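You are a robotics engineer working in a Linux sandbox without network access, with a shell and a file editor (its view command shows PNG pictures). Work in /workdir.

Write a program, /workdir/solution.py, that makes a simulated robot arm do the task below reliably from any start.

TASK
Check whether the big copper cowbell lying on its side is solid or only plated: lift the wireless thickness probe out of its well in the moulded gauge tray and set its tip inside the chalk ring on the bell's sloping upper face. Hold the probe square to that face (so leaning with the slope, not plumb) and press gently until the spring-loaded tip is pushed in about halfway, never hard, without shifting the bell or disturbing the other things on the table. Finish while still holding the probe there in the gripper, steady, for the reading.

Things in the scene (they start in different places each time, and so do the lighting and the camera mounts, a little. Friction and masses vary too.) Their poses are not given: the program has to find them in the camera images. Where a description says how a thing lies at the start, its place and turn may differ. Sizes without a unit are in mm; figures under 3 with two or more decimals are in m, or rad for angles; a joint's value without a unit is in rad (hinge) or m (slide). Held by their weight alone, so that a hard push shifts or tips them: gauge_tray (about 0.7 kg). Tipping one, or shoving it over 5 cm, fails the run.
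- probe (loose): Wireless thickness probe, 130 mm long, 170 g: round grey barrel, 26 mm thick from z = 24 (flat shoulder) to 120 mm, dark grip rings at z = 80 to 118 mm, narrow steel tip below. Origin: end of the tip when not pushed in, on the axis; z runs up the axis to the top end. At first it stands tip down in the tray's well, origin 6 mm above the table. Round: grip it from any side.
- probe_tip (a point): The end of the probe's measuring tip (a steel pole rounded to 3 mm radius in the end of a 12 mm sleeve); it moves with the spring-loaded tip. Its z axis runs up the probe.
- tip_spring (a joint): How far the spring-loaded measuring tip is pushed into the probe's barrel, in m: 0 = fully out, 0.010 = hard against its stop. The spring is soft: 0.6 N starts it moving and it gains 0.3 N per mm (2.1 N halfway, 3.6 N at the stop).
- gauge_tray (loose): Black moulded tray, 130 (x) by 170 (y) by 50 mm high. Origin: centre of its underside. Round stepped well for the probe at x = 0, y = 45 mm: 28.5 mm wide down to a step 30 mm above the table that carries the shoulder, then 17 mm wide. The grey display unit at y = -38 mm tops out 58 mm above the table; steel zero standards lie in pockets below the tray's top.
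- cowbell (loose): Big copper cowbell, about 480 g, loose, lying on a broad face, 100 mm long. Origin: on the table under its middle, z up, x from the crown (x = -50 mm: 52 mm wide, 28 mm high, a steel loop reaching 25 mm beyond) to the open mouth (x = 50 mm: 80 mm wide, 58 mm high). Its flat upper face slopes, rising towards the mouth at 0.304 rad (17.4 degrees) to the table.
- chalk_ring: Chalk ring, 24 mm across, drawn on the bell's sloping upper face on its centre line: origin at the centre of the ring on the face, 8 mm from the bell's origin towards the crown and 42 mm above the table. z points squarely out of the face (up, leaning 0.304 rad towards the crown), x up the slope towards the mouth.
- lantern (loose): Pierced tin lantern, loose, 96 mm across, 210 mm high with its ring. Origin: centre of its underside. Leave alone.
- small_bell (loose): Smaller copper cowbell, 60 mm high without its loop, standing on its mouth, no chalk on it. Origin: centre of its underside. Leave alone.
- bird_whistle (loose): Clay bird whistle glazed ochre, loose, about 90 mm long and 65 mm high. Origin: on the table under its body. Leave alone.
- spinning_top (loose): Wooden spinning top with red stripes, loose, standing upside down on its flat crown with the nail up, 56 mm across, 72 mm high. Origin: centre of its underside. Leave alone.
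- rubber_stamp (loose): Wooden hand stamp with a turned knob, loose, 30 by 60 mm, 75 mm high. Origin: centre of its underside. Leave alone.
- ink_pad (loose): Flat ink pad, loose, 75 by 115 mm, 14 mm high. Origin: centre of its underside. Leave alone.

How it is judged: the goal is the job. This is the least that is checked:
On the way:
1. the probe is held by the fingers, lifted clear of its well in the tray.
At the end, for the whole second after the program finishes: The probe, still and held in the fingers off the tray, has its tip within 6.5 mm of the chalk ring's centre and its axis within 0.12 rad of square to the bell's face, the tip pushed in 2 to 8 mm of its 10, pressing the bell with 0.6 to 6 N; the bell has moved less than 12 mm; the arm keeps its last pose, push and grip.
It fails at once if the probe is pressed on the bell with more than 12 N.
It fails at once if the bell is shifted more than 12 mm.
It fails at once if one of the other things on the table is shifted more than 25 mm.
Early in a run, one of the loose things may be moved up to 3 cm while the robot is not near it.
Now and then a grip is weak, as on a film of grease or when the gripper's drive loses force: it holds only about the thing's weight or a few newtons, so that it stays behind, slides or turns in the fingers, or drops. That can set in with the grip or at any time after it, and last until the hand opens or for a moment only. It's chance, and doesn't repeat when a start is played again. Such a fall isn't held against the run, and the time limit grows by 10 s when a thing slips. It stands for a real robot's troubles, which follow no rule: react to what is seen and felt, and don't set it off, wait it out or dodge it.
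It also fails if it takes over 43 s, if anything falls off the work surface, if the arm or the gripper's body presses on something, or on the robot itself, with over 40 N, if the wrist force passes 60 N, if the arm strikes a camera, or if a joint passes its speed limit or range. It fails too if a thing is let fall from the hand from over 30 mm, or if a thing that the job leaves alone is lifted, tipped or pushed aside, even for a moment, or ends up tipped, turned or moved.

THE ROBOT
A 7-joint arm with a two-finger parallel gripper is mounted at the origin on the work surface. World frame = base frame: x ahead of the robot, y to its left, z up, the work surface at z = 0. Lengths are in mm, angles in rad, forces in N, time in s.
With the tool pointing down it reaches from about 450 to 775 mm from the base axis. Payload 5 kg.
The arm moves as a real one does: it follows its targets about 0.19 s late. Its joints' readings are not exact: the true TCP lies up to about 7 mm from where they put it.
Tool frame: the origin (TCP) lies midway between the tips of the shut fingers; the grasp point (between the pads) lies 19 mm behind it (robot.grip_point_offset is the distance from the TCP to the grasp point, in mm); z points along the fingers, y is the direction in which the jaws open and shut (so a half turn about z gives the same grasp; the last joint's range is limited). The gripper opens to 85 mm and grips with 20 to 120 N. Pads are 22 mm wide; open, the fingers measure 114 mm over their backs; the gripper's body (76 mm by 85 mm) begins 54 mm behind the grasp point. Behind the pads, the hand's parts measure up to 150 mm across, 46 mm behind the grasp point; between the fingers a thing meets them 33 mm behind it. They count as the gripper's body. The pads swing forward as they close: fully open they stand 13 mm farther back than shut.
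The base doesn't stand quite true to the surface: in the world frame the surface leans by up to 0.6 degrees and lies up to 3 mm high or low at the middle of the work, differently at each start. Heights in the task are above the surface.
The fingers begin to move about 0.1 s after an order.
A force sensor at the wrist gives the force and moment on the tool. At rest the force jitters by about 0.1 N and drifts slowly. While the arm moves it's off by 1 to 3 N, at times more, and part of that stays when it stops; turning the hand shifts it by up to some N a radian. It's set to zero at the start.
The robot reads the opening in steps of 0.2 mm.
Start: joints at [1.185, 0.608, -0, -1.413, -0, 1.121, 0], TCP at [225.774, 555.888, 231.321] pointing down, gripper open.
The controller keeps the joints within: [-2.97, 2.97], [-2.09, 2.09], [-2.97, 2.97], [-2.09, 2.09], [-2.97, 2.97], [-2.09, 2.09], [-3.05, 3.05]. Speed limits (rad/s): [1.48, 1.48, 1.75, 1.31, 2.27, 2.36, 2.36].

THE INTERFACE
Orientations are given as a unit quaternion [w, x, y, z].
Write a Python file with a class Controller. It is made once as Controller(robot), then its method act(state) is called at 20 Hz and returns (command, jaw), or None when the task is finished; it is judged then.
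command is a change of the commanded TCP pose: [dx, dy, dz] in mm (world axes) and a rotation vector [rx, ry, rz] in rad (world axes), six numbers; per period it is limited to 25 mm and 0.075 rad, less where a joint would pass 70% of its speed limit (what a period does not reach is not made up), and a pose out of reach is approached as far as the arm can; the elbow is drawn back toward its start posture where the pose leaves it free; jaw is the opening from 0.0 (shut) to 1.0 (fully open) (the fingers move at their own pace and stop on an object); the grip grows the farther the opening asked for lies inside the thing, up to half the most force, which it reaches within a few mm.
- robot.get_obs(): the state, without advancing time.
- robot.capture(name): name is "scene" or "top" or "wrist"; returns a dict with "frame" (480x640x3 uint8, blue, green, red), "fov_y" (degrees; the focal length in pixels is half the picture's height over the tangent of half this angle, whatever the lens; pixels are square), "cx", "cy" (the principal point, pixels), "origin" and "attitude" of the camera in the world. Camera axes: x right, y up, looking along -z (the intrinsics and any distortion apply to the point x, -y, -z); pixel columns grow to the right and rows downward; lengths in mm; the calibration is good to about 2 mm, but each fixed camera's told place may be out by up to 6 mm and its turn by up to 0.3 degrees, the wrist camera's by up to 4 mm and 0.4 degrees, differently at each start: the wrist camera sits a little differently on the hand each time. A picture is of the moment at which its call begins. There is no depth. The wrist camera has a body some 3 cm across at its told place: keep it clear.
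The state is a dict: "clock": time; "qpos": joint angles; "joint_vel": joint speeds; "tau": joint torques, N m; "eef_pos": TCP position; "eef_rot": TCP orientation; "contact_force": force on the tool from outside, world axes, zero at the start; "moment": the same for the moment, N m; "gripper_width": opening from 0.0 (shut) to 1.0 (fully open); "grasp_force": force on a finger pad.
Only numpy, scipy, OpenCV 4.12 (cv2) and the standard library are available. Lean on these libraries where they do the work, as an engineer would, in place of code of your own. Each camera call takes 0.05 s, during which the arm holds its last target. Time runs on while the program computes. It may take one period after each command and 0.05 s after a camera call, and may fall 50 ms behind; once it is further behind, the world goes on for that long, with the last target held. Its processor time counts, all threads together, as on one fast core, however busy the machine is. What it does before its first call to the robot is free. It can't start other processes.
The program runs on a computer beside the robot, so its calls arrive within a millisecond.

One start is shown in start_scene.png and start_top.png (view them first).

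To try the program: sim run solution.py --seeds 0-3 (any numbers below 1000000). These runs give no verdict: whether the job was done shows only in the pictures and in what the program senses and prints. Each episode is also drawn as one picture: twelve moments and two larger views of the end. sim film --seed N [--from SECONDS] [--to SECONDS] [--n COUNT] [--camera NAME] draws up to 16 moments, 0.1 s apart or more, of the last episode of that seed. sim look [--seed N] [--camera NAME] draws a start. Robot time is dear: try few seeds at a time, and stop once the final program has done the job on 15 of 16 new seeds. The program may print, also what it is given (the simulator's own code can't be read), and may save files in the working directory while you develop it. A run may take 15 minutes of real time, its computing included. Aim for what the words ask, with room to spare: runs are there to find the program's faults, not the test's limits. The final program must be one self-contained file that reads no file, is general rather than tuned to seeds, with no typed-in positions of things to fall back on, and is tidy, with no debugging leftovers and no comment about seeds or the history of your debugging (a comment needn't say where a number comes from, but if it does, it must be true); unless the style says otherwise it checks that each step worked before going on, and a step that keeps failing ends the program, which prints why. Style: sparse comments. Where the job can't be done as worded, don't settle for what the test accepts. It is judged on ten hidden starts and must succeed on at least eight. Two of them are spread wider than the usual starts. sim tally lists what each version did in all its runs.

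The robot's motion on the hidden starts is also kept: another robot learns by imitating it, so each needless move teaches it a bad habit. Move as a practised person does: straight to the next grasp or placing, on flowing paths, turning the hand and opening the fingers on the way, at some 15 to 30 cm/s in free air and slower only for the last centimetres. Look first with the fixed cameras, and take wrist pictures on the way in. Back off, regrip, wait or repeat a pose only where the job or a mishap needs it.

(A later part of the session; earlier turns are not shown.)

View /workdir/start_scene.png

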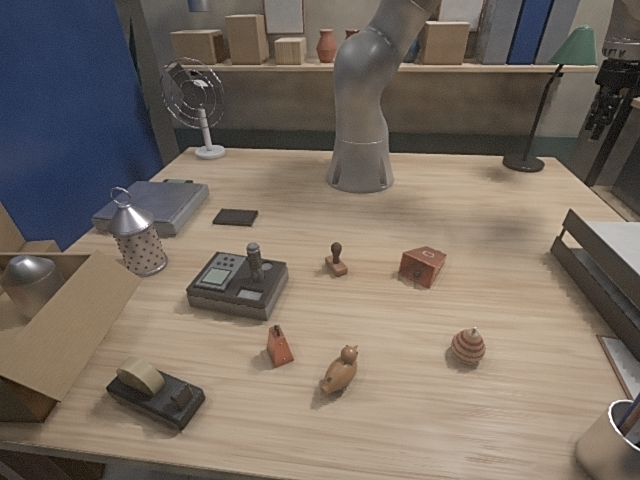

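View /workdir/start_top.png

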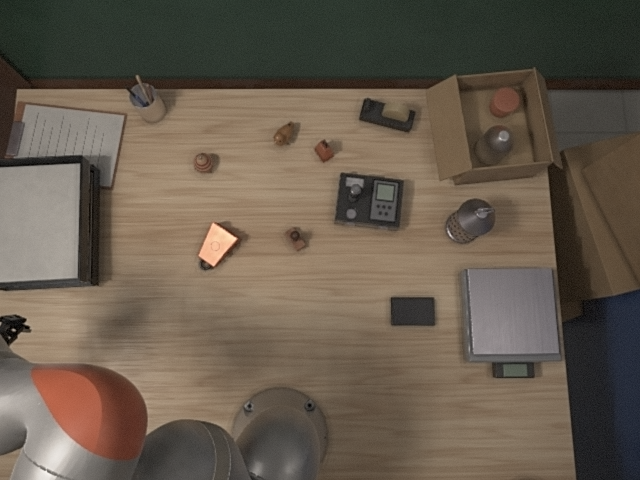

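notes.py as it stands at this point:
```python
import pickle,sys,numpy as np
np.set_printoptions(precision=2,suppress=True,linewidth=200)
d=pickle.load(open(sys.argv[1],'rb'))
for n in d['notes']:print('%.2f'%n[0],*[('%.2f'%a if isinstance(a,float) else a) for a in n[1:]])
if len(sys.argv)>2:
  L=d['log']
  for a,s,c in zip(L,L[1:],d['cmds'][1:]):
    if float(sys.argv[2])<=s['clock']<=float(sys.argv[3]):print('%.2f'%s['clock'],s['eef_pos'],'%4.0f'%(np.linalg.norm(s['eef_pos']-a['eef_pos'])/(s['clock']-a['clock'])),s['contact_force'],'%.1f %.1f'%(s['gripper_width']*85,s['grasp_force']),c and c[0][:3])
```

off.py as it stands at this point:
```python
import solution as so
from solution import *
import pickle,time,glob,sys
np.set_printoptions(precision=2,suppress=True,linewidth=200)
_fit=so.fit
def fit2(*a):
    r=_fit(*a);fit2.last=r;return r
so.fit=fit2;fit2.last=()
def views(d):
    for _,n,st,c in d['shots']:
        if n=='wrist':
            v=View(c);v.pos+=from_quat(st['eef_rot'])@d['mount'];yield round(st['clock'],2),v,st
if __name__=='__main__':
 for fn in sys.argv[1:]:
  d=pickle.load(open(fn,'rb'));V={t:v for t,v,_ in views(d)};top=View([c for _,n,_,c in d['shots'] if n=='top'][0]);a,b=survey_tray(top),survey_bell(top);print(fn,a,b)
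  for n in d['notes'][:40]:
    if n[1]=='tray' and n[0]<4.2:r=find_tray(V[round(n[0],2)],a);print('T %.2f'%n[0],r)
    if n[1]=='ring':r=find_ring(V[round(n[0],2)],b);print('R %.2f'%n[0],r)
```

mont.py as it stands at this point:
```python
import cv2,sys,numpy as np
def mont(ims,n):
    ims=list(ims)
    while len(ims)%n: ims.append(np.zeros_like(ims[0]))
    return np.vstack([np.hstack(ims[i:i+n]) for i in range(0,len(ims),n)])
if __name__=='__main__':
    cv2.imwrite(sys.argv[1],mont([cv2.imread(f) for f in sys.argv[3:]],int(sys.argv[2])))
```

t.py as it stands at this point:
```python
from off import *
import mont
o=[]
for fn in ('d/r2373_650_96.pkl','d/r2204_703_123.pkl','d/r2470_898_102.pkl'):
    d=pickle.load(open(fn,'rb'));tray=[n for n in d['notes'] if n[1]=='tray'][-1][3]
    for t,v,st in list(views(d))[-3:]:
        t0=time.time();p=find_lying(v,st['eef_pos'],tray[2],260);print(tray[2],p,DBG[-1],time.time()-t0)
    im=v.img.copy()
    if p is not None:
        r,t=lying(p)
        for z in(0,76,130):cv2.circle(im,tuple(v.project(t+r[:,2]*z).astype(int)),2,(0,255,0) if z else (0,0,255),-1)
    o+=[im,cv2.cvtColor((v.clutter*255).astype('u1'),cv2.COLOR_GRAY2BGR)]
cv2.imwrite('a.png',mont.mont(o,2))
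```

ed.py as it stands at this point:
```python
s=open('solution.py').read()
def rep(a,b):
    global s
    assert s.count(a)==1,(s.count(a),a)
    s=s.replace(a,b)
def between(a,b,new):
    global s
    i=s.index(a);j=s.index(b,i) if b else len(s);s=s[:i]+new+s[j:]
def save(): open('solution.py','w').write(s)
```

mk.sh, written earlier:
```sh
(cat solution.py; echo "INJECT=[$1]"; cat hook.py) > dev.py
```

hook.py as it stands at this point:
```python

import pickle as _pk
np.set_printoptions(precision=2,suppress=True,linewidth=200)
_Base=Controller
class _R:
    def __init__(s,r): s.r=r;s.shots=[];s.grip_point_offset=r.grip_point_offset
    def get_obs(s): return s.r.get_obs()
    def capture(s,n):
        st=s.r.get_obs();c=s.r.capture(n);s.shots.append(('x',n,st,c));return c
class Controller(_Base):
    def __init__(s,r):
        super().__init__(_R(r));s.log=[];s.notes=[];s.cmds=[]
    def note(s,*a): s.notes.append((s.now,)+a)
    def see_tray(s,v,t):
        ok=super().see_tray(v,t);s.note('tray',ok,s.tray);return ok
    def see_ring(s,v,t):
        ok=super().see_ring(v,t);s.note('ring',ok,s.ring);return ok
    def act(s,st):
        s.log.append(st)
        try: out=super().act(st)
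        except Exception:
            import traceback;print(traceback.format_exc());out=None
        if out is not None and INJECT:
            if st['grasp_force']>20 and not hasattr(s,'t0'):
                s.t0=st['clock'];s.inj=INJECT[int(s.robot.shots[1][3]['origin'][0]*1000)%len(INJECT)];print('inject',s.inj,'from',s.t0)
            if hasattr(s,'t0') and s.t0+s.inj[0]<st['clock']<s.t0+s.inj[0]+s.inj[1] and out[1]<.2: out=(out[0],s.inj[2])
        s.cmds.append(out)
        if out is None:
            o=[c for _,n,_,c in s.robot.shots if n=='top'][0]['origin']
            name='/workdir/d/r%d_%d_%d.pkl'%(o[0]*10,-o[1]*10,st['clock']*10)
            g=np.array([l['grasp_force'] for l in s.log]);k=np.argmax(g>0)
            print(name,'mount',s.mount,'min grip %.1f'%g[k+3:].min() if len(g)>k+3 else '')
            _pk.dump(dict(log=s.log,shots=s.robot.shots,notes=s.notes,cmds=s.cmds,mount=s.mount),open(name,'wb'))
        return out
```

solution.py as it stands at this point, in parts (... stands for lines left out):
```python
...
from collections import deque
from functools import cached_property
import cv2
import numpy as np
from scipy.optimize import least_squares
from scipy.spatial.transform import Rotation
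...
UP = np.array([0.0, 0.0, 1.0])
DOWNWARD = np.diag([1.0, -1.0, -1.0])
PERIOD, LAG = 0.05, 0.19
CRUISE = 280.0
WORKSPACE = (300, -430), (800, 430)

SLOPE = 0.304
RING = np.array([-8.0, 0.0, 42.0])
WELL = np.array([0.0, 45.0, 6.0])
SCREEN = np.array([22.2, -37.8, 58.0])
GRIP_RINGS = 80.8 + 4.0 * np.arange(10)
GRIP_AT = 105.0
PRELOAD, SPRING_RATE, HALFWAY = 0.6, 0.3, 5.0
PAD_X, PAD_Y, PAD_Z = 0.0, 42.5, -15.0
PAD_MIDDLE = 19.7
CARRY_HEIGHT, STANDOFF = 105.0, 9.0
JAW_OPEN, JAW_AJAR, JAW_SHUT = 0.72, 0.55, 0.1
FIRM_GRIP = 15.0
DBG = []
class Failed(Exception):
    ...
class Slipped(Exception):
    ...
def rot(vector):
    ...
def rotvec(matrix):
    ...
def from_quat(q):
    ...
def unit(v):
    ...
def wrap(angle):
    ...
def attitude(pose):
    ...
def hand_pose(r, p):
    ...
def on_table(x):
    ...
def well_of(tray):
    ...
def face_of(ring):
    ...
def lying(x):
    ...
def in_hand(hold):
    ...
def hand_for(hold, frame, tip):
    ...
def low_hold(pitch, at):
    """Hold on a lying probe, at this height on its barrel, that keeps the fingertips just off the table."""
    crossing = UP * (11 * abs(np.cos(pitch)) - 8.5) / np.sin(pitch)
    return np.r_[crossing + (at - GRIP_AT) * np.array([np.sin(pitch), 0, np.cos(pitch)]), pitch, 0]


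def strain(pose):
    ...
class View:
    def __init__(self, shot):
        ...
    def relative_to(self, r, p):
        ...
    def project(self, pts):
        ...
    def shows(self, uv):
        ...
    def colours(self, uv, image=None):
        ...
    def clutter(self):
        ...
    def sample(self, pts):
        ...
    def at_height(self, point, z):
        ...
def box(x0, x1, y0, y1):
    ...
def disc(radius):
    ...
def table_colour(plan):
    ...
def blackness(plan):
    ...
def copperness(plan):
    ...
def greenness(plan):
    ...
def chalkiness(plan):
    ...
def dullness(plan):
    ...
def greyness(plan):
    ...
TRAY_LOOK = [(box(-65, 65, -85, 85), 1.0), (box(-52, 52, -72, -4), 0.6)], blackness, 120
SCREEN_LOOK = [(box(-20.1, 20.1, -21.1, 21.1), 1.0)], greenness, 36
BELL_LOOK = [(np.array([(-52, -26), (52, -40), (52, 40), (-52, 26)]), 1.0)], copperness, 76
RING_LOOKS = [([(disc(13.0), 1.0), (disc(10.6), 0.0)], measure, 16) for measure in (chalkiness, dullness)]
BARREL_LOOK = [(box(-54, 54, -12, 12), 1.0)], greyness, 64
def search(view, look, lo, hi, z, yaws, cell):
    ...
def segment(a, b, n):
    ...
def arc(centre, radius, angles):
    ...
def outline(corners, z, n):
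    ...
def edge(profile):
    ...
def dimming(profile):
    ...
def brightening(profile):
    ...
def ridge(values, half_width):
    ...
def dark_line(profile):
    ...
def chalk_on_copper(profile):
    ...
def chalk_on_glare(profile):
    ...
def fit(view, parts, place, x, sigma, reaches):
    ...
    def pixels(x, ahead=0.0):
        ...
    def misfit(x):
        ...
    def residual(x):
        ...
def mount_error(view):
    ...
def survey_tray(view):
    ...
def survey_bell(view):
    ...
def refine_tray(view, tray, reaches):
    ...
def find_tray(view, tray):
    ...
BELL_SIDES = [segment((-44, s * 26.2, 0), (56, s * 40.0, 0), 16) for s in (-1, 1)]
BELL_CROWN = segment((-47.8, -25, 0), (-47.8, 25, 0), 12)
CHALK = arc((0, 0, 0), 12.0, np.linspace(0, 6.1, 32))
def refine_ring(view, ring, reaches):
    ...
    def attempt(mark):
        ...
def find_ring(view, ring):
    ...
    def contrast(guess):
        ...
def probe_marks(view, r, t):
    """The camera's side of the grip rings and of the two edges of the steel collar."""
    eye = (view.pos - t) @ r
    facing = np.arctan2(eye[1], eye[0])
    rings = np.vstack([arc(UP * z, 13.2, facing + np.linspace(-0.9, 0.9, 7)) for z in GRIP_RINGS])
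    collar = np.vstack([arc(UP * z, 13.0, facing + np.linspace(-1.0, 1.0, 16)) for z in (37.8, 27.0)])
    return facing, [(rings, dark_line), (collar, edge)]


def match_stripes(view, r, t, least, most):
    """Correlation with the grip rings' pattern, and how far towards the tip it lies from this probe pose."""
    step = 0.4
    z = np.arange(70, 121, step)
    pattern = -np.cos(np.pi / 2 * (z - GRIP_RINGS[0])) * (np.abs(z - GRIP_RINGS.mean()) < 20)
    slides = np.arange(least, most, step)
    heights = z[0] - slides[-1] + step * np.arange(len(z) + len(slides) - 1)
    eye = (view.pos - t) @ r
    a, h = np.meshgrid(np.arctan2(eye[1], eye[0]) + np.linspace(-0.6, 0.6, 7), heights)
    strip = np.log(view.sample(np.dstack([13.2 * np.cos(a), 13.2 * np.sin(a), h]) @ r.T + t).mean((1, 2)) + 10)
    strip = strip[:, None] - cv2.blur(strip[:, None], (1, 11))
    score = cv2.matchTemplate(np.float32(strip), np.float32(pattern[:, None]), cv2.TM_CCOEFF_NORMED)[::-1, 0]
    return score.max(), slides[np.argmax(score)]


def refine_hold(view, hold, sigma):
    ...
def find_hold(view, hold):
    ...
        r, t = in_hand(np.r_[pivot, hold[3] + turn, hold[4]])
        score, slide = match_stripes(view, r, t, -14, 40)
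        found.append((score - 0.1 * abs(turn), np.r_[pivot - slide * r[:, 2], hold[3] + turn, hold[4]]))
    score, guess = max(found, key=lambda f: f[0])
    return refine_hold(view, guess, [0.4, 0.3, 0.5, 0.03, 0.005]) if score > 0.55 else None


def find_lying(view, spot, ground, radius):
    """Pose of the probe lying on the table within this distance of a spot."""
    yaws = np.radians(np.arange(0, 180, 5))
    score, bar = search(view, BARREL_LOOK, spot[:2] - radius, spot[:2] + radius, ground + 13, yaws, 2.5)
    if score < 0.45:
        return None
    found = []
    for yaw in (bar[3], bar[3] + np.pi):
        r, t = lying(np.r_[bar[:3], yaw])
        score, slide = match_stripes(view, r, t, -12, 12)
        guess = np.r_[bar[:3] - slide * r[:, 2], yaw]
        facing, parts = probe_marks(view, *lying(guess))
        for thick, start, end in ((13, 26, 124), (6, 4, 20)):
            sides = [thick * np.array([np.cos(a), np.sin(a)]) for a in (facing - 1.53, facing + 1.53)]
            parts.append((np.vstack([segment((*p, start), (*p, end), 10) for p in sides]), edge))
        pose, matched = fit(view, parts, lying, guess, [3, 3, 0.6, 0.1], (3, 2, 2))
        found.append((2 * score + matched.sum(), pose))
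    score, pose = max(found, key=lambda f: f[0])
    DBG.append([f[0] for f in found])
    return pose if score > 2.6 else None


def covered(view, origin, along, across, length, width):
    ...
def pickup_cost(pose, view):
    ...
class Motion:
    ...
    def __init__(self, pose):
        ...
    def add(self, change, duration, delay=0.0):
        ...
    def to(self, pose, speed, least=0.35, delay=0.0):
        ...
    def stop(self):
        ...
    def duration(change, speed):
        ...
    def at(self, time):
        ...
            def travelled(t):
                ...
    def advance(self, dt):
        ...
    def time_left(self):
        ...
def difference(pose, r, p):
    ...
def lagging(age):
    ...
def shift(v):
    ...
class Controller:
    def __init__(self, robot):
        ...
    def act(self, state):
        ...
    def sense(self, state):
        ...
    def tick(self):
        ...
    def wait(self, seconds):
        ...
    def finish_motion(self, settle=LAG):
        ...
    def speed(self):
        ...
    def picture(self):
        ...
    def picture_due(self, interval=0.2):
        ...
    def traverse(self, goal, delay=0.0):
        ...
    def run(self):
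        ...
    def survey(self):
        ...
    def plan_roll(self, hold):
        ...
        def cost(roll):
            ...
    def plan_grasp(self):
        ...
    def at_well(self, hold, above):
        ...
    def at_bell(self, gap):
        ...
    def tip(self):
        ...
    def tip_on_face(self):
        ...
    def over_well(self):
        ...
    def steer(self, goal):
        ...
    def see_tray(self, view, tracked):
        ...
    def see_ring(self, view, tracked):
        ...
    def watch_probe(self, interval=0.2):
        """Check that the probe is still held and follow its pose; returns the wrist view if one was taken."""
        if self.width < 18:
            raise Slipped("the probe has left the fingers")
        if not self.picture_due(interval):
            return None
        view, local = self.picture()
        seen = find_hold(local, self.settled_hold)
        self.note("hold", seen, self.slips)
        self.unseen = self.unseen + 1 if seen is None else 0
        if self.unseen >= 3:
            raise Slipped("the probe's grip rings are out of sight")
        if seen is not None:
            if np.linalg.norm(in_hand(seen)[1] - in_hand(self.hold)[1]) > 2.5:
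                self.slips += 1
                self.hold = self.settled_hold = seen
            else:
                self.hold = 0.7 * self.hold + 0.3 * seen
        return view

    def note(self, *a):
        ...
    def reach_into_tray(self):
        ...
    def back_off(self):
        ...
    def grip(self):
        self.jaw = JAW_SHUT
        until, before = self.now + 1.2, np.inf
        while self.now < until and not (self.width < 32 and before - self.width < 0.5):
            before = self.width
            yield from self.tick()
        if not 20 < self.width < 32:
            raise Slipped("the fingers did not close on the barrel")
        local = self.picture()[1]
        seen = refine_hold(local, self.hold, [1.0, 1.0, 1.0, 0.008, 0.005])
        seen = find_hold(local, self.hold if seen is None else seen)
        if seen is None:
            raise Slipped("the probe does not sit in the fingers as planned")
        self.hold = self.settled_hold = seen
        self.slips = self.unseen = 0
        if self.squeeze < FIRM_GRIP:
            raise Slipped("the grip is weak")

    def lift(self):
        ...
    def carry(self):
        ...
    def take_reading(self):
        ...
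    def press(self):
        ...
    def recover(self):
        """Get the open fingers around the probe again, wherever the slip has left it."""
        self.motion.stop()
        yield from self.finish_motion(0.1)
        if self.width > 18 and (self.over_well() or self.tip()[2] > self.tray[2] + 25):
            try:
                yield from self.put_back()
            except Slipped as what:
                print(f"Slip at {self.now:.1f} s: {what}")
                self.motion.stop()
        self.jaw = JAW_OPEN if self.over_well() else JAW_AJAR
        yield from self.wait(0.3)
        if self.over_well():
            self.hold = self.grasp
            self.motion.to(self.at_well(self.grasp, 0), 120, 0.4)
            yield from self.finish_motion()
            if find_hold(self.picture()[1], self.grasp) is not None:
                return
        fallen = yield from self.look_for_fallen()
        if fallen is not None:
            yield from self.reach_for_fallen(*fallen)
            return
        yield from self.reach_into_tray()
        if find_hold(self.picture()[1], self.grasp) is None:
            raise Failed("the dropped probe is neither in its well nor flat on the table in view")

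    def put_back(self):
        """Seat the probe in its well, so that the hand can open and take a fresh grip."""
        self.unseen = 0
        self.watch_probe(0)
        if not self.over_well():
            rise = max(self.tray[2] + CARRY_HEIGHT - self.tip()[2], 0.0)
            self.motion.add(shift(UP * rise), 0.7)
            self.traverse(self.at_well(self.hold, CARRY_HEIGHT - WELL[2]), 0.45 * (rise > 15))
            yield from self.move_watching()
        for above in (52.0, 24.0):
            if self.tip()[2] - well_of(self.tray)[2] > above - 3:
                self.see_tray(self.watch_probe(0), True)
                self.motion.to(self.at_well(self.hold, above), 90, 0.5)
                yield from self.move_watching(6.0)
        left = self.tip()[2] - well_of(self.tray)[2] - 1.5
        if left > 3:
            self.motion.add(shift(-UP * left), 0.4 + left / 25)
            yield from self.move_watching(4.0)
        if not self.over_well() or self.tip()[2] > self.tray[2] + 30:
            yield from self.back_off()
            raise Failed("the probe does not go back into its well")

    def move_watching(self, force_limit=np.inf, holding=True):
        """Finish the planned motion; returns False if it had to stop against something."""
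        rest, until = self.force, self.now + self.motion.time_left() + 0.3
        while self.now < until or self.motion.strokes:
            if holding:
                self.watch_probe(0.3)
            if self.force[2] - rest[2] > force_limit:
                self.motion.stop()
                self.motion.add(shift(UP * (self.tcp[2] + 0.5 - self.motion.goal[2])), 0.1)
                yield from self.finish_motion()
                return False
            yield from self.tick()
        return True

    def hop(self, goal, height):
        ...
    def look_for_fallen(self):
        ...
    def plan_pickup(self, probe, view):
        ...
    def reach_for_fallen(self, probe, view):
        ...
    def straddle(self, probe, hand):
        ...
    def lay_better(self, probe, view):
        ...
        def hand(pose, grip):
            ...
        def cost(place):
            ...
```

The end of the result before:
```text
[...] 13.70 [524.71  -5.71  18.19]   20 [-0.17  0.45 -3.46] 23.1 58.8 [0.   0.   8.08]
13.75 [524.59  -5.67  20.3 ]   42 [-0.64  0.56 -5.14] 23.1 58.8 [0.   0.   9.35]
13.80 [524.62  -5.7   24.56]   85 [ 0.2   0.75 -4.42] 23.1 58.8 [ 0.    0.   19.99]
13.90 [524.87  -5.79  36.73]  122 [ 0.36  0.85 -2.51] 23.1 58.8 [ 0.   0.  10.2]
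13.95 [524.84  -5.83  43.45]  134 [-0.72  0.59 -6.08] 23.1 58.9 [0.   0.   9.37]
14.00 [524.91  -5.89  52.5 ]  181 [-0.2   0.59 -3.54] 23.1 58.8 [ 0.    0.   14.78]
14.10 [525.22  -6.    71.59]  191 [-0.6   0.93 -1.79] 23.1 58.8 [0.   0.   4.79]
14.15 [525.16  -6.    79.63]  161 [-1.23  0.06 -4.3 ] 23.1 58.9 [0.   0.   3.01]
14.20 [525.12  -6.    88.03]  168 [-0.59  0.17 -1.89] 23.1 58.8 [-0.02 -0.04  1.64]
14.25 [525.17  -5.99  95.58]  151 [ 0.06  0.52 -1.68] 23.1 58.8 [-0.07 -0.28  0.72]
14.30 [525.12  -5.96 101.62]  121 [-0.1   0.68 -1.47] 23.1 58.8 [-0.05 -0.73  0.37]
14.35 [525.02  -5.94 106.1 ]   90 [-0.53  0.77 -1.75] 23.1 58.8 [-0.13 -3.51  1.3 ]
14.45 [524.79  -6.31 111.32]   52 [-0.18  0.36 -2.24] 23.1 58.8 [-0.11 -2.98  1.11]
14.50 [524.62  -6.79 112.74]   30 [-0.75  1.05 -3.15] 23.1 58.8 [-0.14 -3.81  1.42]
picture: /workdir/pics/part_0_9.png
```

```bash
cd /workdir; sed -i 's/        s.cmds.append(out)/        if s.now>LIMIT: out=None;print("dev cut")\n        s.cmds.append(out)/' hook.py; sed -i 's/echo "INJECT=\[$1\]"/echo "INJECT=[$1];LIMIT=${2:-42}"/' mk.sh; sh mk.sh "(2.5,.5,.36)" 36; sim run dev.py --seeds 9; python3 notes.py d/r2204*.pkl | tail -50
```

```text
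seed 9: stopped at 34.01 s: the force at the wrist passed 60 N (34.01 s, 0.4 s of it while the program computed)
  peaks (forces smoothed over 0.04 s; joint_speed as a share of its limit): {'wrist_N': 61.89, 'joint_speed': 0.7}
  printed:
    inject (2.5, 0.5, 0.36) from 5.05
    Slip at 8.3 s: the probe has left the fingers
    Slip at 29.1 s: the probe keeps moving in the fingers
seed 9 drawn, picture: /workdir/pics/film_20_9.png
1 run
Traceback (most recent call last):
  File "/workdir/notes.py", line 3, in <module>
    d=pickle.load(open(sys.argv[1],'rb'))
                  ~~~~^^^^^^^^^^^^^^^^^^
FileNotFoundError: [Errno 2] No such file or directory: 'd/r2204*.pkl'
```

```bash
cd /workdir; sim film --seed 9 --from 31 --to 34 --n 8 --camera wrist; sed -i 's/if s.now>LIMIT:/if s.now>LIMIT or (LIMIT==36 and s.now>20 and s.slips>2):/' hook.py;  sh mk.sh "(2.5,.5,.36)" 36; sim run dev.py --seeds 9; python3 notes.py d/r2204*.pkl | tail -40
```

```text
picture: /workdir/pics/part_1_9.png
seed 9: ran (30.34 s, 0.34 s of it while the program computed)
  peaks (forces smoothed over 0.04 s; joint_speed as a share of its limit): {'wrist_N': 19.05, 'joint_speed': 0.7}
  printed:
    inject (2.5, 0.5, 0.36) from 5.05
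    Slip at 8.3 s: the probe has left the fingers
    dev cut
    /workdir/d/r2204_703_289.pkl mount [-0.84 -2.21  0.81] min grip 0.0
seed 9 drawn, picture: /workdir/pics/film_21_9.png
1 run
7.20 ring True [572.87 178.34  49.44   0.56]
7.40 hold [  0.48  -0.22 -16.55   0.31  -0.  ] 0
7.40 ring True [571.74 179.44  48.24   0.57]
7.60 hold [  0.43  -0.27 -16.41   0.31  -0.  ] 0
7.60 ring True [571.03 179.57  47.65   0.57]
7.80 hold [  1.14  -0.29 -14.1    0.3   -0.  ] 0
7.80 ring True [570.7  179.4   46.39   0.57]
8.00 hold None 1
8.00 ring True [570.67 179.32  45.62   0.58]
8.20 hold None 1
8.20 ring True [570.43 179.25  46.38   0.57]
13.29 lying [438.2  115.13  20.11   3.51] [438.89 113.58  20.12   3.5 ]
23.64 lying [518.2   -4.87  20.12   4.21] [518.65  -2.87  18.65   4.25]
26.19 hold [-13.42   0.36 -14.44   0.71  -0.  ] 0
26.39 hold [-13.53   0.29 -14.2    0.68  -0.01] 1
26.59 hold [-13.73   0.35 -13.63   0.7   -0.01] 2
26.79 hold [-13.74   0.38 -13.64   0.7   -0.01] 2
26.79 ring True [570.05 172.29  46.89   0.56]
26.99 hold [-13.73   0.39 -13.41   0.72  -0.01] 2
26.99 ring True [569.93 172.47  46.88   0.57]
27.19 hold [-13.7    0.16 -13.75   0.7   -0.01] 2
27.19 ring True [570.02 172.48  46.92   0.57]
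27.39 hold [-13.73   0.33 -13.7    0.7   -0.01] 2
27.39 ring True [570.41 173.32  46.77   0.57]
27.59 hold [-13.68   0.29 -13.36   0.72  -0.01] 2
27.59 ring True [571.03 174.24  46.92   0.57]
27.79 hold [-13.63   0.38 -13.41   0.72  -0.01] 2
27.79 ring True [571.36 175.38  46.37   0.57]
27.99 hold [-13.61   0.32 -13.36   0.72  -0.01] 2
27.99 ring True [571.55 175.78  47.98   0.57]
28.19 hold [-13.55   0.35 -13.31   0.72  -0.01] 2
28.19 ring True [571.48 177.05  47.29   0.56]
28.39 hold [-13.57   0.27 -13.72   0.7   -0.01] 2
28.39 ring True [571.42 177.58  47.49   0.57]
28.59 hold [-13.55   0.44 -13.37   0.72  -0.  ] 2
28.59 ring True [571.24 178.16  47.47   0.57]
28.79 hold [-13.48   0.47 -13.41   0.72  -0.01] 2
28.79 ring True [570.78 178.76  46.31   0.57]
28.99 hold [-18.42   0.66 -20.68   0.67  -0.  ] 2
28.99 ring True [570.6  178.98  46.06   0.57]
```

```bash
cd /workdir; cat > t.py <<'E'
from off import *
import mont
d=pickle.load(open('d/r2204_703_289.pkl','rb'));H={round(n[0],2):n[2] for n in d['notes'] if n[1]=='hold'};o=[]
print(low_hold(.8,96))
for t,v,st in views(d):
  if t in(25.99,26.39,27.59,28.99,25.94):
    l=v.relative_to(from_quat(st['eef_rot']),st['eef_pos']);h=H.get(t,low_hold(.8,96));r,p=in_hand(h)
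    im=cv2.resize((255*(v.img/255)**.6).astype('u1'),None,fx=3,fy=3,interpolation=cv2.INTER_CUBIC)
    for m,_ in probe_marks(l,r,p)[1]:
        for q in l.project(m[:,:3]@r.T+p):cv2.circle(im,tuple(((q+.5)*3).astype(int)),1,(0,255,0),-1)
    o.append(im[300:1350,650:1150])
    print(t,[tuple(np.round(match_stripes(l,*in_hand(np.r_[H[27.59][:3],a,0]),-14,20),2)) for a in(.6,.7,.8,.9)])
cv2.imwrite('a.png',np.hstack(o))
for l in d['log']:
    if 25.5<l['clock']<26.6:print('%.2f'%l['clock'],l['eef_pos'],l['contact_force'],l['gripper_width']*85,l['grasp_force'])
E
python3 t.py
```

View /workdir/a.png

View /workdir/pics/part_1_9.png

```text
[-6.46 -0.   -7.44  0.8   0.  ]
25.99 [(np.float64(0.73), np.float64(-13.6)), (np.float64(0.95), np.float64(-0.4)), (np.float64(0.79), np.float64(0.4)), (np.float64(0.57), np.float64(1.6))]
26.39 [(np.float64(0.74), np.float64(-9.2)), (np.float64(0.91), np.float64(-0.4)), (np.float64(0.75), np.float64(0.8)), (np.float64(0.56), np.float64(-13.6))]
27.59 [(np.float64(0.75), np.float64(-9.2)), (np.float64(0.91), np.float64(-0.4)), (np.float64(0.75), np.float64(0.8)), (np.float64(0.58), np.float64(-13.6))]
28.99 [(np.float64(0.73), np.float64(-13.6)), (np.float64(0.79), np.float64(0.0)), (np.float64(0.68), np.float64(-10.8)), (np.float64(0.62), np.float64(-9.6))]
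25.54 [510.56 -19.67  18.39] [-0.23 -0.46 -0.24] 46.80474238875878 0.0
25.59 [510.56 -19.68  18.33] [-0.18 -0.5  -0.14] 46.80474238875878 0.0
25.64 [510.56 -19.68  18.31] [-0.19 -0.24 -0.14] 46.80474238875878 0.0
25.69 [510.55 -19.66  18.29] [-0.15 -0.52  0.23] 46.80474238875878 0.0
25.74 [510.57 -19.67  18.27] [-0.19 -0.36 -0.08] 46.80474238875878 0.0
25.79 [510.56 -19.68  18.26] [-0.07 -0.39 -0.21] 40.982142857142854 0.0
25.84 [510.56 -19.69  18.25] [-0.3  -0.41 -0.27] 33.59192037470726 0.0
25.89 [510.55 -19.68  18.24] [ 0.35 -0.6   1.05] 25.977751756440277 1.4757537189871073
25.94 [510.61 -19.64  18.4 ] [-1.74 -2.62  7.58] 22.618559718969554 58.48285041167401
25.99 [510.62 -19.63  18.41] [-1.56 -2.43  7.58] 22.618559718969554 58.4545918519143
26.09 [510.62 -19.62  18.4 ] [-1.75 -2.47  8.02] 22.618559718969554 58.506846480304375
26.14 [510.61 -19.62  18.46] [-0.35 -1.06  4.03] 22.618559718969554 58.59811624861322
26.19 [510.56 -19.69  18.68] [-0.15 -0.27 -1.65] 22.39461358313817 58.77561509027146
26.29 [510.46 -19.67  20.88] [ 0.15 -0.22 -2.12] 22.39461358313817 58.7836157460697
26.34 [510.44 -19.73  23.17] [-0.06 -0.55 -3.88] 22.39461358313817 58.80857402924448
26.39 [510.46 -19.75  27.76] [-0.11 -0.54 -3.53] 22.39461358313817 58.78952329047024
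26.49 [510.68 -19.84  40.84] [ 0.24 -0.42 -0.78] 22.39461358313817 58.78741258755326
26.54 [510.69 -19.9   47.92] [-0.68 -0.57 -3.93] 22.39461358313817 58.84145744377747
26.59 [510.76 -19.96  57.32] [-0.07 -0.74 -2.75] 22.39461358313817 58.78751722862944
```

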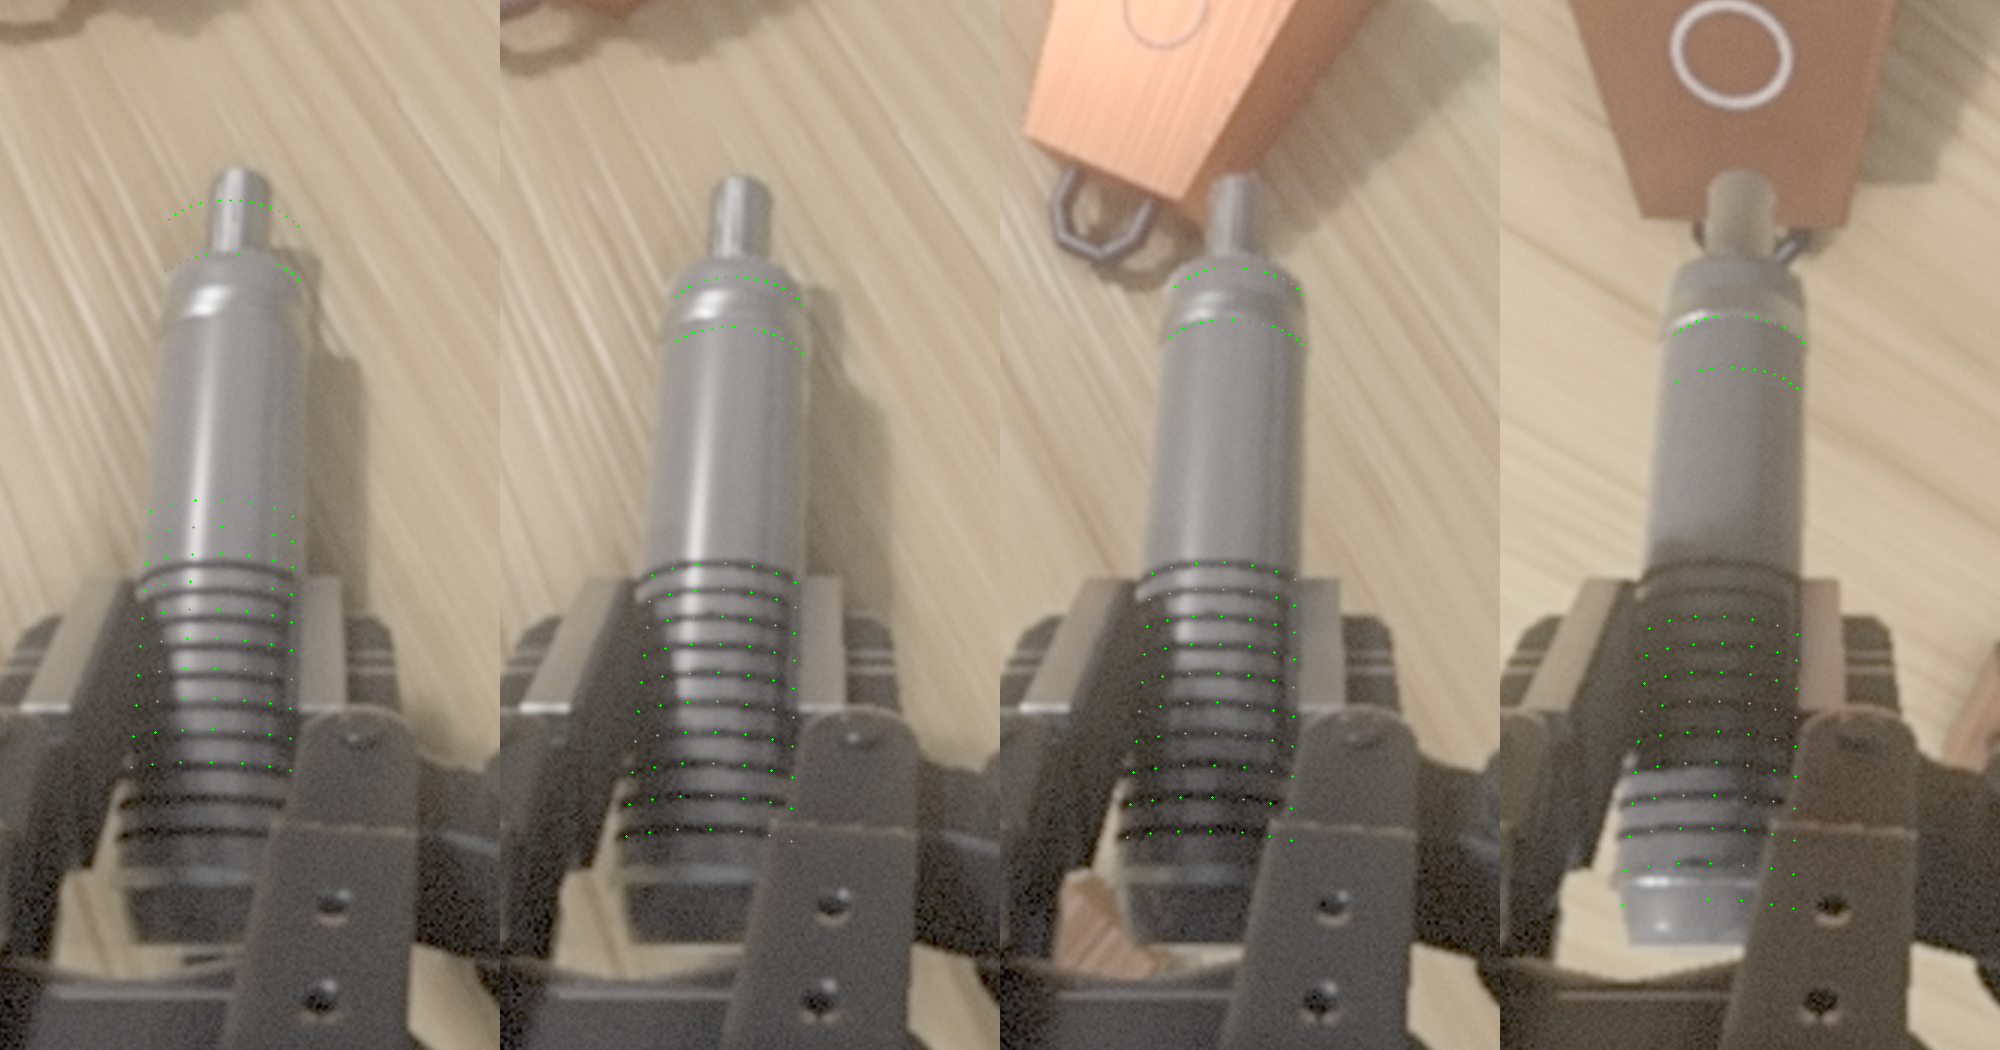

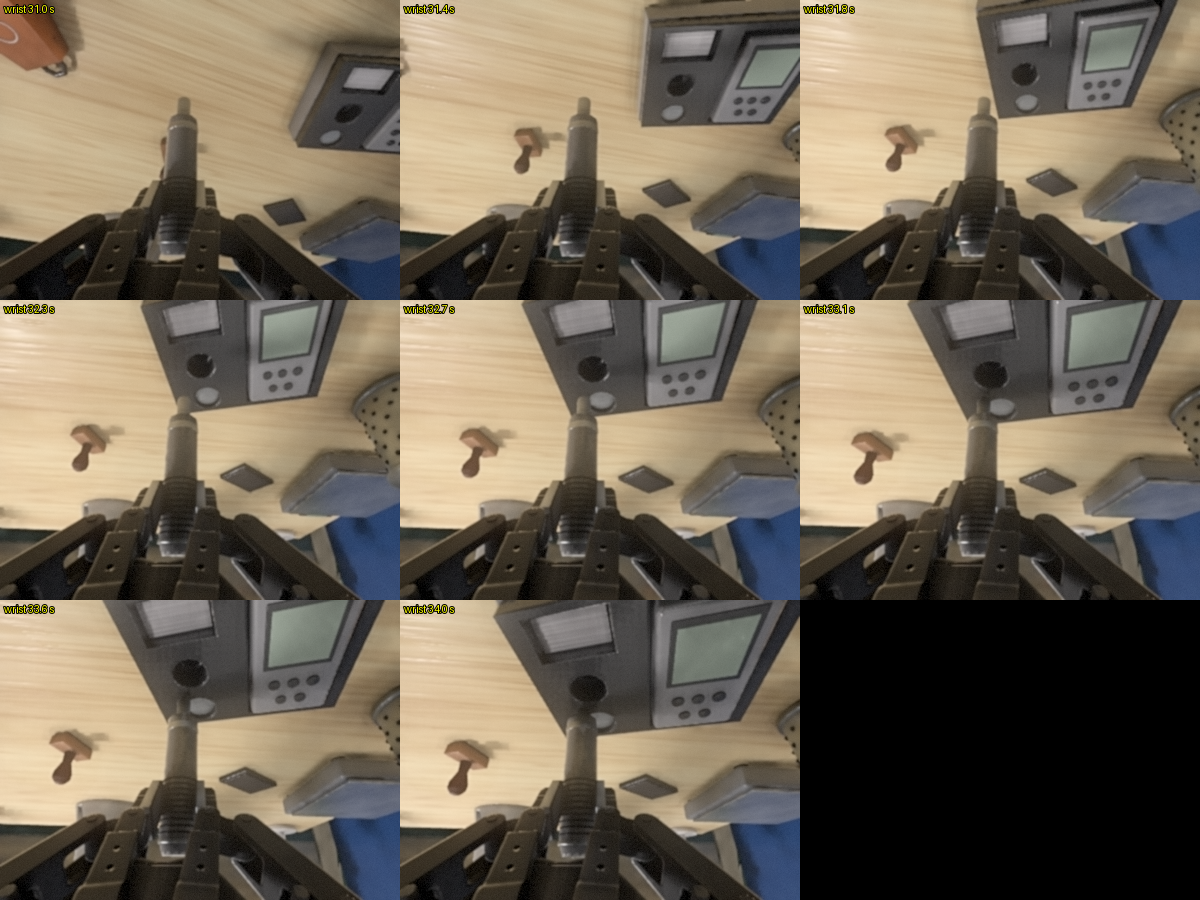

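```bash
cd /workdir; python3 - <<'E'
from ed import *
rep("collar = np.vstack([arc(UP * z, 13.0, facing + np.linspace(-1.0, 1.0, 16)) for z in (37.8, 27.0)])","collar = np.vstack([arc(UP * z, radius, facing + np.linspace(-1, 1, 16)) for z, radius in ((37.8, 13), (24, 11))])")
between("def match_stripes","def find_lying",'''def match_stripes(view, r, t, least, most, loyalty=0.0):
    """Correlation with the grip rings' pattern, and how far towards the tip it lies from this probe pose."""
    step = 0.4
    z = np.arange(66, 121, step)
    pattern = -np.cos(np.pi / 2 * (z - GRIP_RINGS[0])) * (np.abs(z - GRIP_RINGS.mean()) < 20)
    slides = np.arange(least, most, step)
    heights = z[0] - slides[-1] + step * np.arange(len(z) + len(slides) - 1)
    eye = (view.pos - t) @ r
    a, h = np.meshgrid(np.arctan2(eye[1], eye[0]) + np.linspace(-0.6, 0.6, 13), heights)
    strip = np.log(view.sample(np.dstack([13.2 * np.cos(a), 13.2 * np.sin(a), h]) @ r.T + t).mean((1, 2)) + 5)[:, None]
    strip = np.tanh((strip - cv2.blur(strip, (1, 11))) / GAIN)
    score = cv2.matchTemplate(np.float32(strip), np.float32(pattern[:, None]), cv2.TM_CCOEFF_NORMED)[::-1, 0]
    DBG.append((score,slides))
    score = score + loyalty * (np.abs(slides) < 1.5)
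    return score.max(), slides[np.argmax(score)]


def find_hold(view, hold, may_turn):
    """Pose of the probe in the fingers (view in the tool frame).

    A probe just taken has a known lean but may sit off centre; one being carried may have turned about the pads.
    """
    across, _, axis = in_hand(hold)[0].T
    if may_turn:
        pivot = hold[:3] - axis * ((hold[:3] + PAD_MIDDLE * UP) @ axis)
        starts = [np.r_[pivot + rot([0, turn, 0]) @ (hold[:3] - pivot), hold[3] + turn, hold[4]]
                  for turn in np.arange(-0.48, 0.49, 0.04)]
    else:
        starts = [np.r_[hold[:3] + offset * across, hold[3:]] for offset in range(-6, 7)]
    found = []
    for start in starts:
        r, t = in_hand(start)
        score, slide = match_stripes(view, r, t, -14, 36, 0.03)
        change = 0.1 * abs(start[3] - hold[3]) + 0.003 * np.linalg.norm(start[:3] - hold[:3])
        found.append((score - change, np.r_[start[:3] - slide * r[:, 2], start[3:]]))
    score, guess = max(found, key=lambda f: f[0])
    sigma = [0.4, 0.3, 0.5, 0.02, 0.005] if may_turn else [1.0, 1.0, 1.0, 0.006, 0.005]
    hold, matched = fit(view, probe_marks(view, *in_hand(guess))[1], in_hand, guess, sigma, (3, 2))
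    return hold if score > 0.55 and matched[0] > 0.5 else None


''')
rep("DBG = []","DBG = []\nGAIN = 0.08")
rep('''        local = self.picture()[1]
        seen = refine_hold(local, self.hold, [1.0, 1.0, 1.0, 0.008, 0.005])
        seen = find_hold(local, self.hold if seen is None else seen)
''','''        seen = find_hold(self.picture()[1], self.hold, False)
''')
rep("find_hold(local, self.settled_hold)","find_hold(local, self.settled_hold, True)")
rep("find_hold(self.picture()[1], self.grasp) is not None","find_hold(self.picture()[1], self.grasp, False) is not None")
rep("find_hold(self.picture()[1], self.grasp) is None","find_hold(self.picture()[1], self.grasp, False) is None")
rep('''            if np.linalg.norm(in_hand(seen)[1] - in_hand(self.hold)[1]) > 2.5:
''','''            tip = in_hand(self.hold)[1]
            moved = in_hand(seen)[1] - tip
            if np.linalg.norm(np.cross(moved, unit(tip - local.pos))) > 2.0 or np.linalg.norm(moved) > 7.0:
''')
between("    def put_back(self)","    def move_watching",'''    def put_back(self):
        """Seat the probe in its well, so that the hand can open and take a fresh grip."""
        def height():
            return self.tip()[2] - well_of(self.tray)[2]

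        self.unseen = 0
        self.watch_probe(0)
        if not self.over_well():
            well = well_of(self.tray)
            self.heading = min(self.heading + np.arange(-2.0, 2.01, 0.25), key=lambda heading: (
                20 * strain(hand_for(self.hold, rot(UP * heading), well)) + 0.3 * abs(heading - self.heading)))
            rise = max(self.tray[2] + CARRY_HEIGHT - self.tip()[2], 0.0)
            self.motion.add(shift(UP * rise), 0.7)
            self.traverse(self.at_well(self.hold, CARRY_HEIGHT - WELL[2]), 0.45 * (rise > 15))
            yield from self.move_watching()
        # Down to above the rim, tip into the well, shoulder slowly past the rim, and on to the step.
        for above, speed, force_limit in ((52, 100, 6.0), (23, 25, 2.0), (16, 7, 2.5), (3, 25, 4.0)):
            if height() > above + 2:
                if above > 20:
                    self.see_tray(self.watch_probe(0), True)
                goal = self.at_well(self.hold, above) if above > 20 else self.motion.goal - shift(UP * (height() - above))
                self.motion.to(goal, speed, 0.5)
                if not (yield from self.move_watching(force_limit)):
                    break
        if not self.over_well() or height() > 24:
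            yield from self.back_off()
            raise Failed("the probe does not go back into its well")

''')
save()
E
cat > t.py <<'E'
from off import *
for G in (.03,.05,.08,.15,5):
 so.GAIN=G;out=[]
 for fn in sorted(glob.glob('d/r*.pkl')+glob.glob('d/old/r*.pkl')):
  d=pickle.load(open(fn,'rb'));N=[n for n in d['notes'] if n[1]=='hold' and n[2] is not None];V={t:(v,st) for t,v,st in views(d)};m=[]
  for n in N:
    h=n[2] if not(fn.endswith('289.pkl') and n[0]>28.9) else N[-2][2]
    v,st=V[round(n[0],2)];l=v.relative_to(from_quat(st['eef_rot']),st['eef_pos']);match_stripes(l,*in_hand(h),-14,20);s,z=DBG[-1];m.append((s[abs(z)<1.5].max(),s[abs(z)<1.5].max()-s[abs(z)>2].max()))
  if m:out.append(np.min(m,0))
 print(G,np.array(out).T,sep='\n')
so.GAIN=.08
for fn in sorted(glob.glob('d/r*.pkl')+glob.glob('d/old/r*.pkl')):
  d=pickle.load(open(fn,'rb'));N=[n for n in d['notes'] if n[1]=='hold' and n[2] is not None];V=[(t,v,st) for t,v,st in views(d)]
  N=[n for n in N if n[0]>(26 if '289' in fn else 15 if '206' in fn else 13 if '198' in fn else 0)]
  if len(N)<6:continue
  i=[t for t,_,_ in V].index(round(N[0][0],2))-1;L=[v.relative_to(from_quat(st['eef_rot']),st['eef_pos']) for t,v,st in V[i:]]
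  plan=low_hold(.8,96) if '289' in fn else low_hold(.95,96) if '198' in fn else np.array([0,0,-19.7,.304,0])
  h=find_hold(L[0],plan,False);S=[find_hold(l,h,True) for l in L[1:]];M=np.array([in_hand(s)[1]-in_hand(h)[1] for s in S if s is not None]);u=unit(in_hand(h)[1]-L[0].pos)
  print(fn,h,sum(s is None for s in S),'across max %.1f'%np.linalg.norm(np.cross(M,u),axis=1).max(),'along',np.percentile(M@u,[0,50,100]))
E
python3 t.py
```

```text
0.03
[[0.85 0.85 0.85 0.85 0.85 0.87 0.84 0.87 0.85 0.87 0.86 0.84 0.81]
 [0.03 0.04 0.05 0.05 0.04 0.04 0.04 0.03 0.04 0.05 0.05 0.03 0.01]]
0.05
[[0.87 0.87 0.86 0.87 0.87 0.89 0.87 0.89 0.87 0.89 0.88 0.85 0.84]
 [0.03 0.04 0.05 0.05 0.04 0.04 0.04 0.04 0.04 0.05 0.05 0.03 0.02]]
0.08
[[0.89 0.89 0.88 0.9  0.89 0.91 0.89 0.92 0.89 0.91 0.9  0.85 0.86]
 [0.03 0.05 0.06 0.05 0.05 0.05 0.05 0.05 0.04 0.05 0.05 0.02 0.02]]
0.15
[[0.92 0.92 0.91 0.93 0.92 0.94 0.93 0.94 0.92 0.94 0.94 0.83 0.9 ]
 [0.03 0.06 0.07 0.06 0.05 0.07 0.06 0.06 0.06 0.06 0.06 0.01 0.03]]
5
[[0.93 0.93 0.92 0.94 0.92 0.94 0.94 0.94 0.93 0.95 0.95 0.77 0.91]
 [0.03 0.07 0.06 0.07 0.04 0.05 0.06 0.08 0.07 0.07 0.06 0.   0.04]]
d/old/r1907_954_206.pkl [ -0.36  -0.09 -18.93   0.31  -0.  ] 0 across max 1.8 along [-0.39 -0.2   0.19]
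d/old/r2094_675_93.pkl [  1.41  -0.12 -24.13   0.3    0.  ] 0 across max 1.3 along [-0.34 -0.21  0.13]
d/old/r2099_852_100.pkl [  0.79  -0.16 -17.28   0.3   -0.  ] 0 across max 0.9 along [-0.41 -0.24 -0.15]
d/old/r2107_749_114.pkl [  1.24   0.08 -19.1    0.3   -0.  ] 0 across max 1.2 along [-0.31 -0.11  0.03]
d/old/r2108_786_104.pkl [  0.36   0.14 -20.25   0.3   -0.  ] 0 across max 1.5 along [-0.3  -0.1   0.33]
d/old/r2122_739_117.pkl [  1.68  -0.17 -18.66   0.3   -0.  ] 0 across max 1.0 along [-0.19  0.01  0.05]
d/old/r2182_930_98.pkl [  1.13  -0.13 -22.48   0.31   0.01] 0 across max 1.0 along [-0.15  0.05  0.17]
d/old/r2204_703_123.pkl [  1.12  -0.07 -18.     0.3   -0.  ] 5 across max 1.0 along [-0.18  0.02  2.61]
d/old/r2476_913_103.pkl [  0.55  -0.3  -16.13   0.3    0.  ] 0 across max 1.0 along [-0.36 -0.16 -0.1 ]
d/r2204_703_289.pkl [-15.61  -0.08  -9.05   0.8   -0.01] 0 across max 1.6 along [-0.13  1.32  1.75]
d/r2373_650_198.pkl [-9.55 -0.12 -4.56  0.95 -0.  ] 0 across max 1.2 along [-0.93  0.58  1.34]
```

```bash
cd /workdir; python3 - <<'E'
from ed import *
rep("/ GAIN)","/ 0.1)");rep("DBG = []\nGAIN = 0.08\n","");rep("    DBG.append((score,slides))\n","");rep("    DBG.append([f[0] for f in found])\n","")
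rep("- 8.5) / np.sin","- 10.5) / np.sin")
rep("""    hold, matched = fit(view, probe_marks(view, *in_hand(guess))[1], in_hand""","""    rings, collar = probe_marks(view, *in_hand(guess))[1]
    hold, matched = fit(view, [rings, collar] if may_turn else [rings], in_hand""")
rep("local.pos))) > 2.0","local.pos))) > 2.5")
rep("((37.8, 13), (24, 11))","COLLAR")
rep("GRIP_AT = 105.0","COLLAR = (37.8, 13.0), (24.0, 11.0)\nGRIP_AT = 105.0")
save()
s=open('t.py').read();s="from off import *\n"+s[s.index("for fn in sorted",s.index("so.GAIN=.08")):]
s=s.replace("print(fn,h,","print(np.median([x[3] for x in S if x is not None])*100-h[3]*100,h,")
s="from off import *\nfor so.COLLAR in (((37.8,13),(24,11)),((36.5,13),(23,11)),((36,13),(24,12))):\n print(so.COLLAR)\n"+"".join(" "+l+"\n" for l in s.splitlines()[1:])
open('t.py','w').write(s)
E
python3 t.py
```

```text
((37.8, 13), (24, 11))
1.9408026156328297 [ -0.31  -0.07 -19.08   0.3   -0.  ] 0 across max 2.1 along [-0.53 -0.33  0.07]
0.7146609797055703 [  1.36  -0.15 -23.92   0.3    0.  ] 0 across max 1.4 along [-0.15  0.04  0.37]
-0.06530997946829586 [  0.76  -0.19 -17.05   0.3   -0.  ] 0 across max 1.0 along [-0.02  0.12  0.25]
0.3917109986603968 [  1.18   0.06 -18.93   0.31  -0.  ] 0 across max 1.1 along [-0.25  0.    0.15]
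1.3085744110735682 [  0.38   0.13 -20.3    0.3    0.  ] 0 across max 1.5 along [-0.37 -0.11  0.3 ]
0.19291547913195473 [  1.64  -0.21 -18.53   0.3   -0.  ] 0 across max 0.8 along [-0.1   0.09  0.15]
0.3696446242092968 [  1.15  -0.08 -22.55   0.31   0.  ] 0 across max 0.9 along [-0.16  0.04  0.11]
0.24811906714296939 [  1.09  -0.09 -17.91   0.3   -0.  ] 5 across max 0.8 along [-0.07  0.11  2.64]
-0.06796897982820482 [  0.53  -0.29 -16.01   0.31  -0.  ] 0 across max 0.8 along [-0.18  0.04  0.1 ]
-1.39674389949802 [-15.65  -0.29  -9.05   0.8   -0.  ] 0 across max 1.4 along [-0.54  0.95  1.42]
-1.1066651659009779 [-9.46 -0.2  -4.73  0.95  0.  ] 0 across max 1.2 along [-0.79  1.26  1.59]
((36.5, 13), (23, 11))
0.9583819790574886 [ -0.31  -0.07 -19.08   0.3   -0.  ] 0 across max 1.4 along [-0.14 -0.07  0.14]
0.012284245249741588 [  1.36  -0.15 -23.92   0.3    0.  ] 0 across max 1.3 along [-0.07  0.15  0.28]
-0.4839165575590414 [  0.76  -0.19 -17.05   0.3   -0.  ] 0 across max 1.5 along [-0.01  0.21  0.38]
0.01560057548751459 [  1.18   0.06 -18.93   0.31  -0.  ] 0 across max 1.2 along [-0.11  0.05  0.21]
0.5703073091810964 [  0.38   0.13 -20.3    0.3    0.  ] 0 across max 0.7 along [-0.08  0.07  0.18]
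-0.34529211811566185 [  1.64  -0.21 -18.53   0.3   -0.  ] 0 across max 1.0 along [-0.12  0.23  0.32]
-0.16145333304407217 [  1.15  -0.08 -22.55   0.31   0.  ] 0 across max 0.9 along [0.03 0.11 0.21]
-0.29896063717731636 [  1.09  -0.09 -17.91   0.3   -0.  ] 5 across max 0.9 along [0.14 0.22 2.69]
-0.6567193420705024 [  0.53  -0.29 -16.01   0.31  -0.  ] 0 across max 0.9 along [-0.13  0.13  0.21]
-2.5051867833189903 [-15.65  -0.29  -9.05   0.8   -0.  ] 0 across max 2.7 along [0.84 1.88 2.59]
-2.881266121582243 [-9.46 -0.2  -4.73  0.95  0.  ] 0 across max 2.9 along [-2.9   2.34  2.9 ]
((36, 13), (24, 12))
0.7509672385651562 [ -0.31  -0.07 -19.08   0.3   -0.  ] 0 across max 0.8 along [-0.04 -0.    0.13]
-0.4780692826310542 [  1.36  -0.15 -23.92   0.3    0.  ] 0 across max 1.0 along [-0.08  0.22  0.33]
-1.2028501303294732 [  0.76  -0.19 -17.05   0.3   -0.  ] 0 across max 1.4 along [-0.12  0.31  0.42]
-0.5384457035842729 [  1.18   0.06 -18.93   0.31  -0.  ] 0 across max 0.8 along [-0.03  0.16  0.31]
0.2587067341277063 [  0.38   0.13 -20.3    0.3    0.  ] 0 across max 0.8 along [-0.05  0.13  0.29]
-0.861671656988598 [  1.64  -0.21 -18.53   0.3   -0.  ] 0 across max 1.1 along [-0.02  0.3   0.39]
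-0.6094665875381615 [  1.15  -0.08 -22.55   0.31   0.  ] 0 across max 1.0 along [-0.13  0.18  0.31]
-0.793686604194324 [  1.09  -0.09 -17.91   0.3   -0.  ] 5 across max 1.1 along [0.17 0.29 2.77]
-1.1466101227880756 [  0.53  -0.29 -16.01   0.31  -0.  ] 0 across max 1.5 along [-0.07  0.21  0.31]
-2.859349143181632 [-15.65  -0.29  -9.05   0.8   -0.  ] 0 across max 2.6 along [0.21 1.99 2.49]
-2.594745761759796 [-9.46 -0.2  -4.73  0.95  0.  ] 0 across max 3.3 along [-3.43  2.26  2.57]
```

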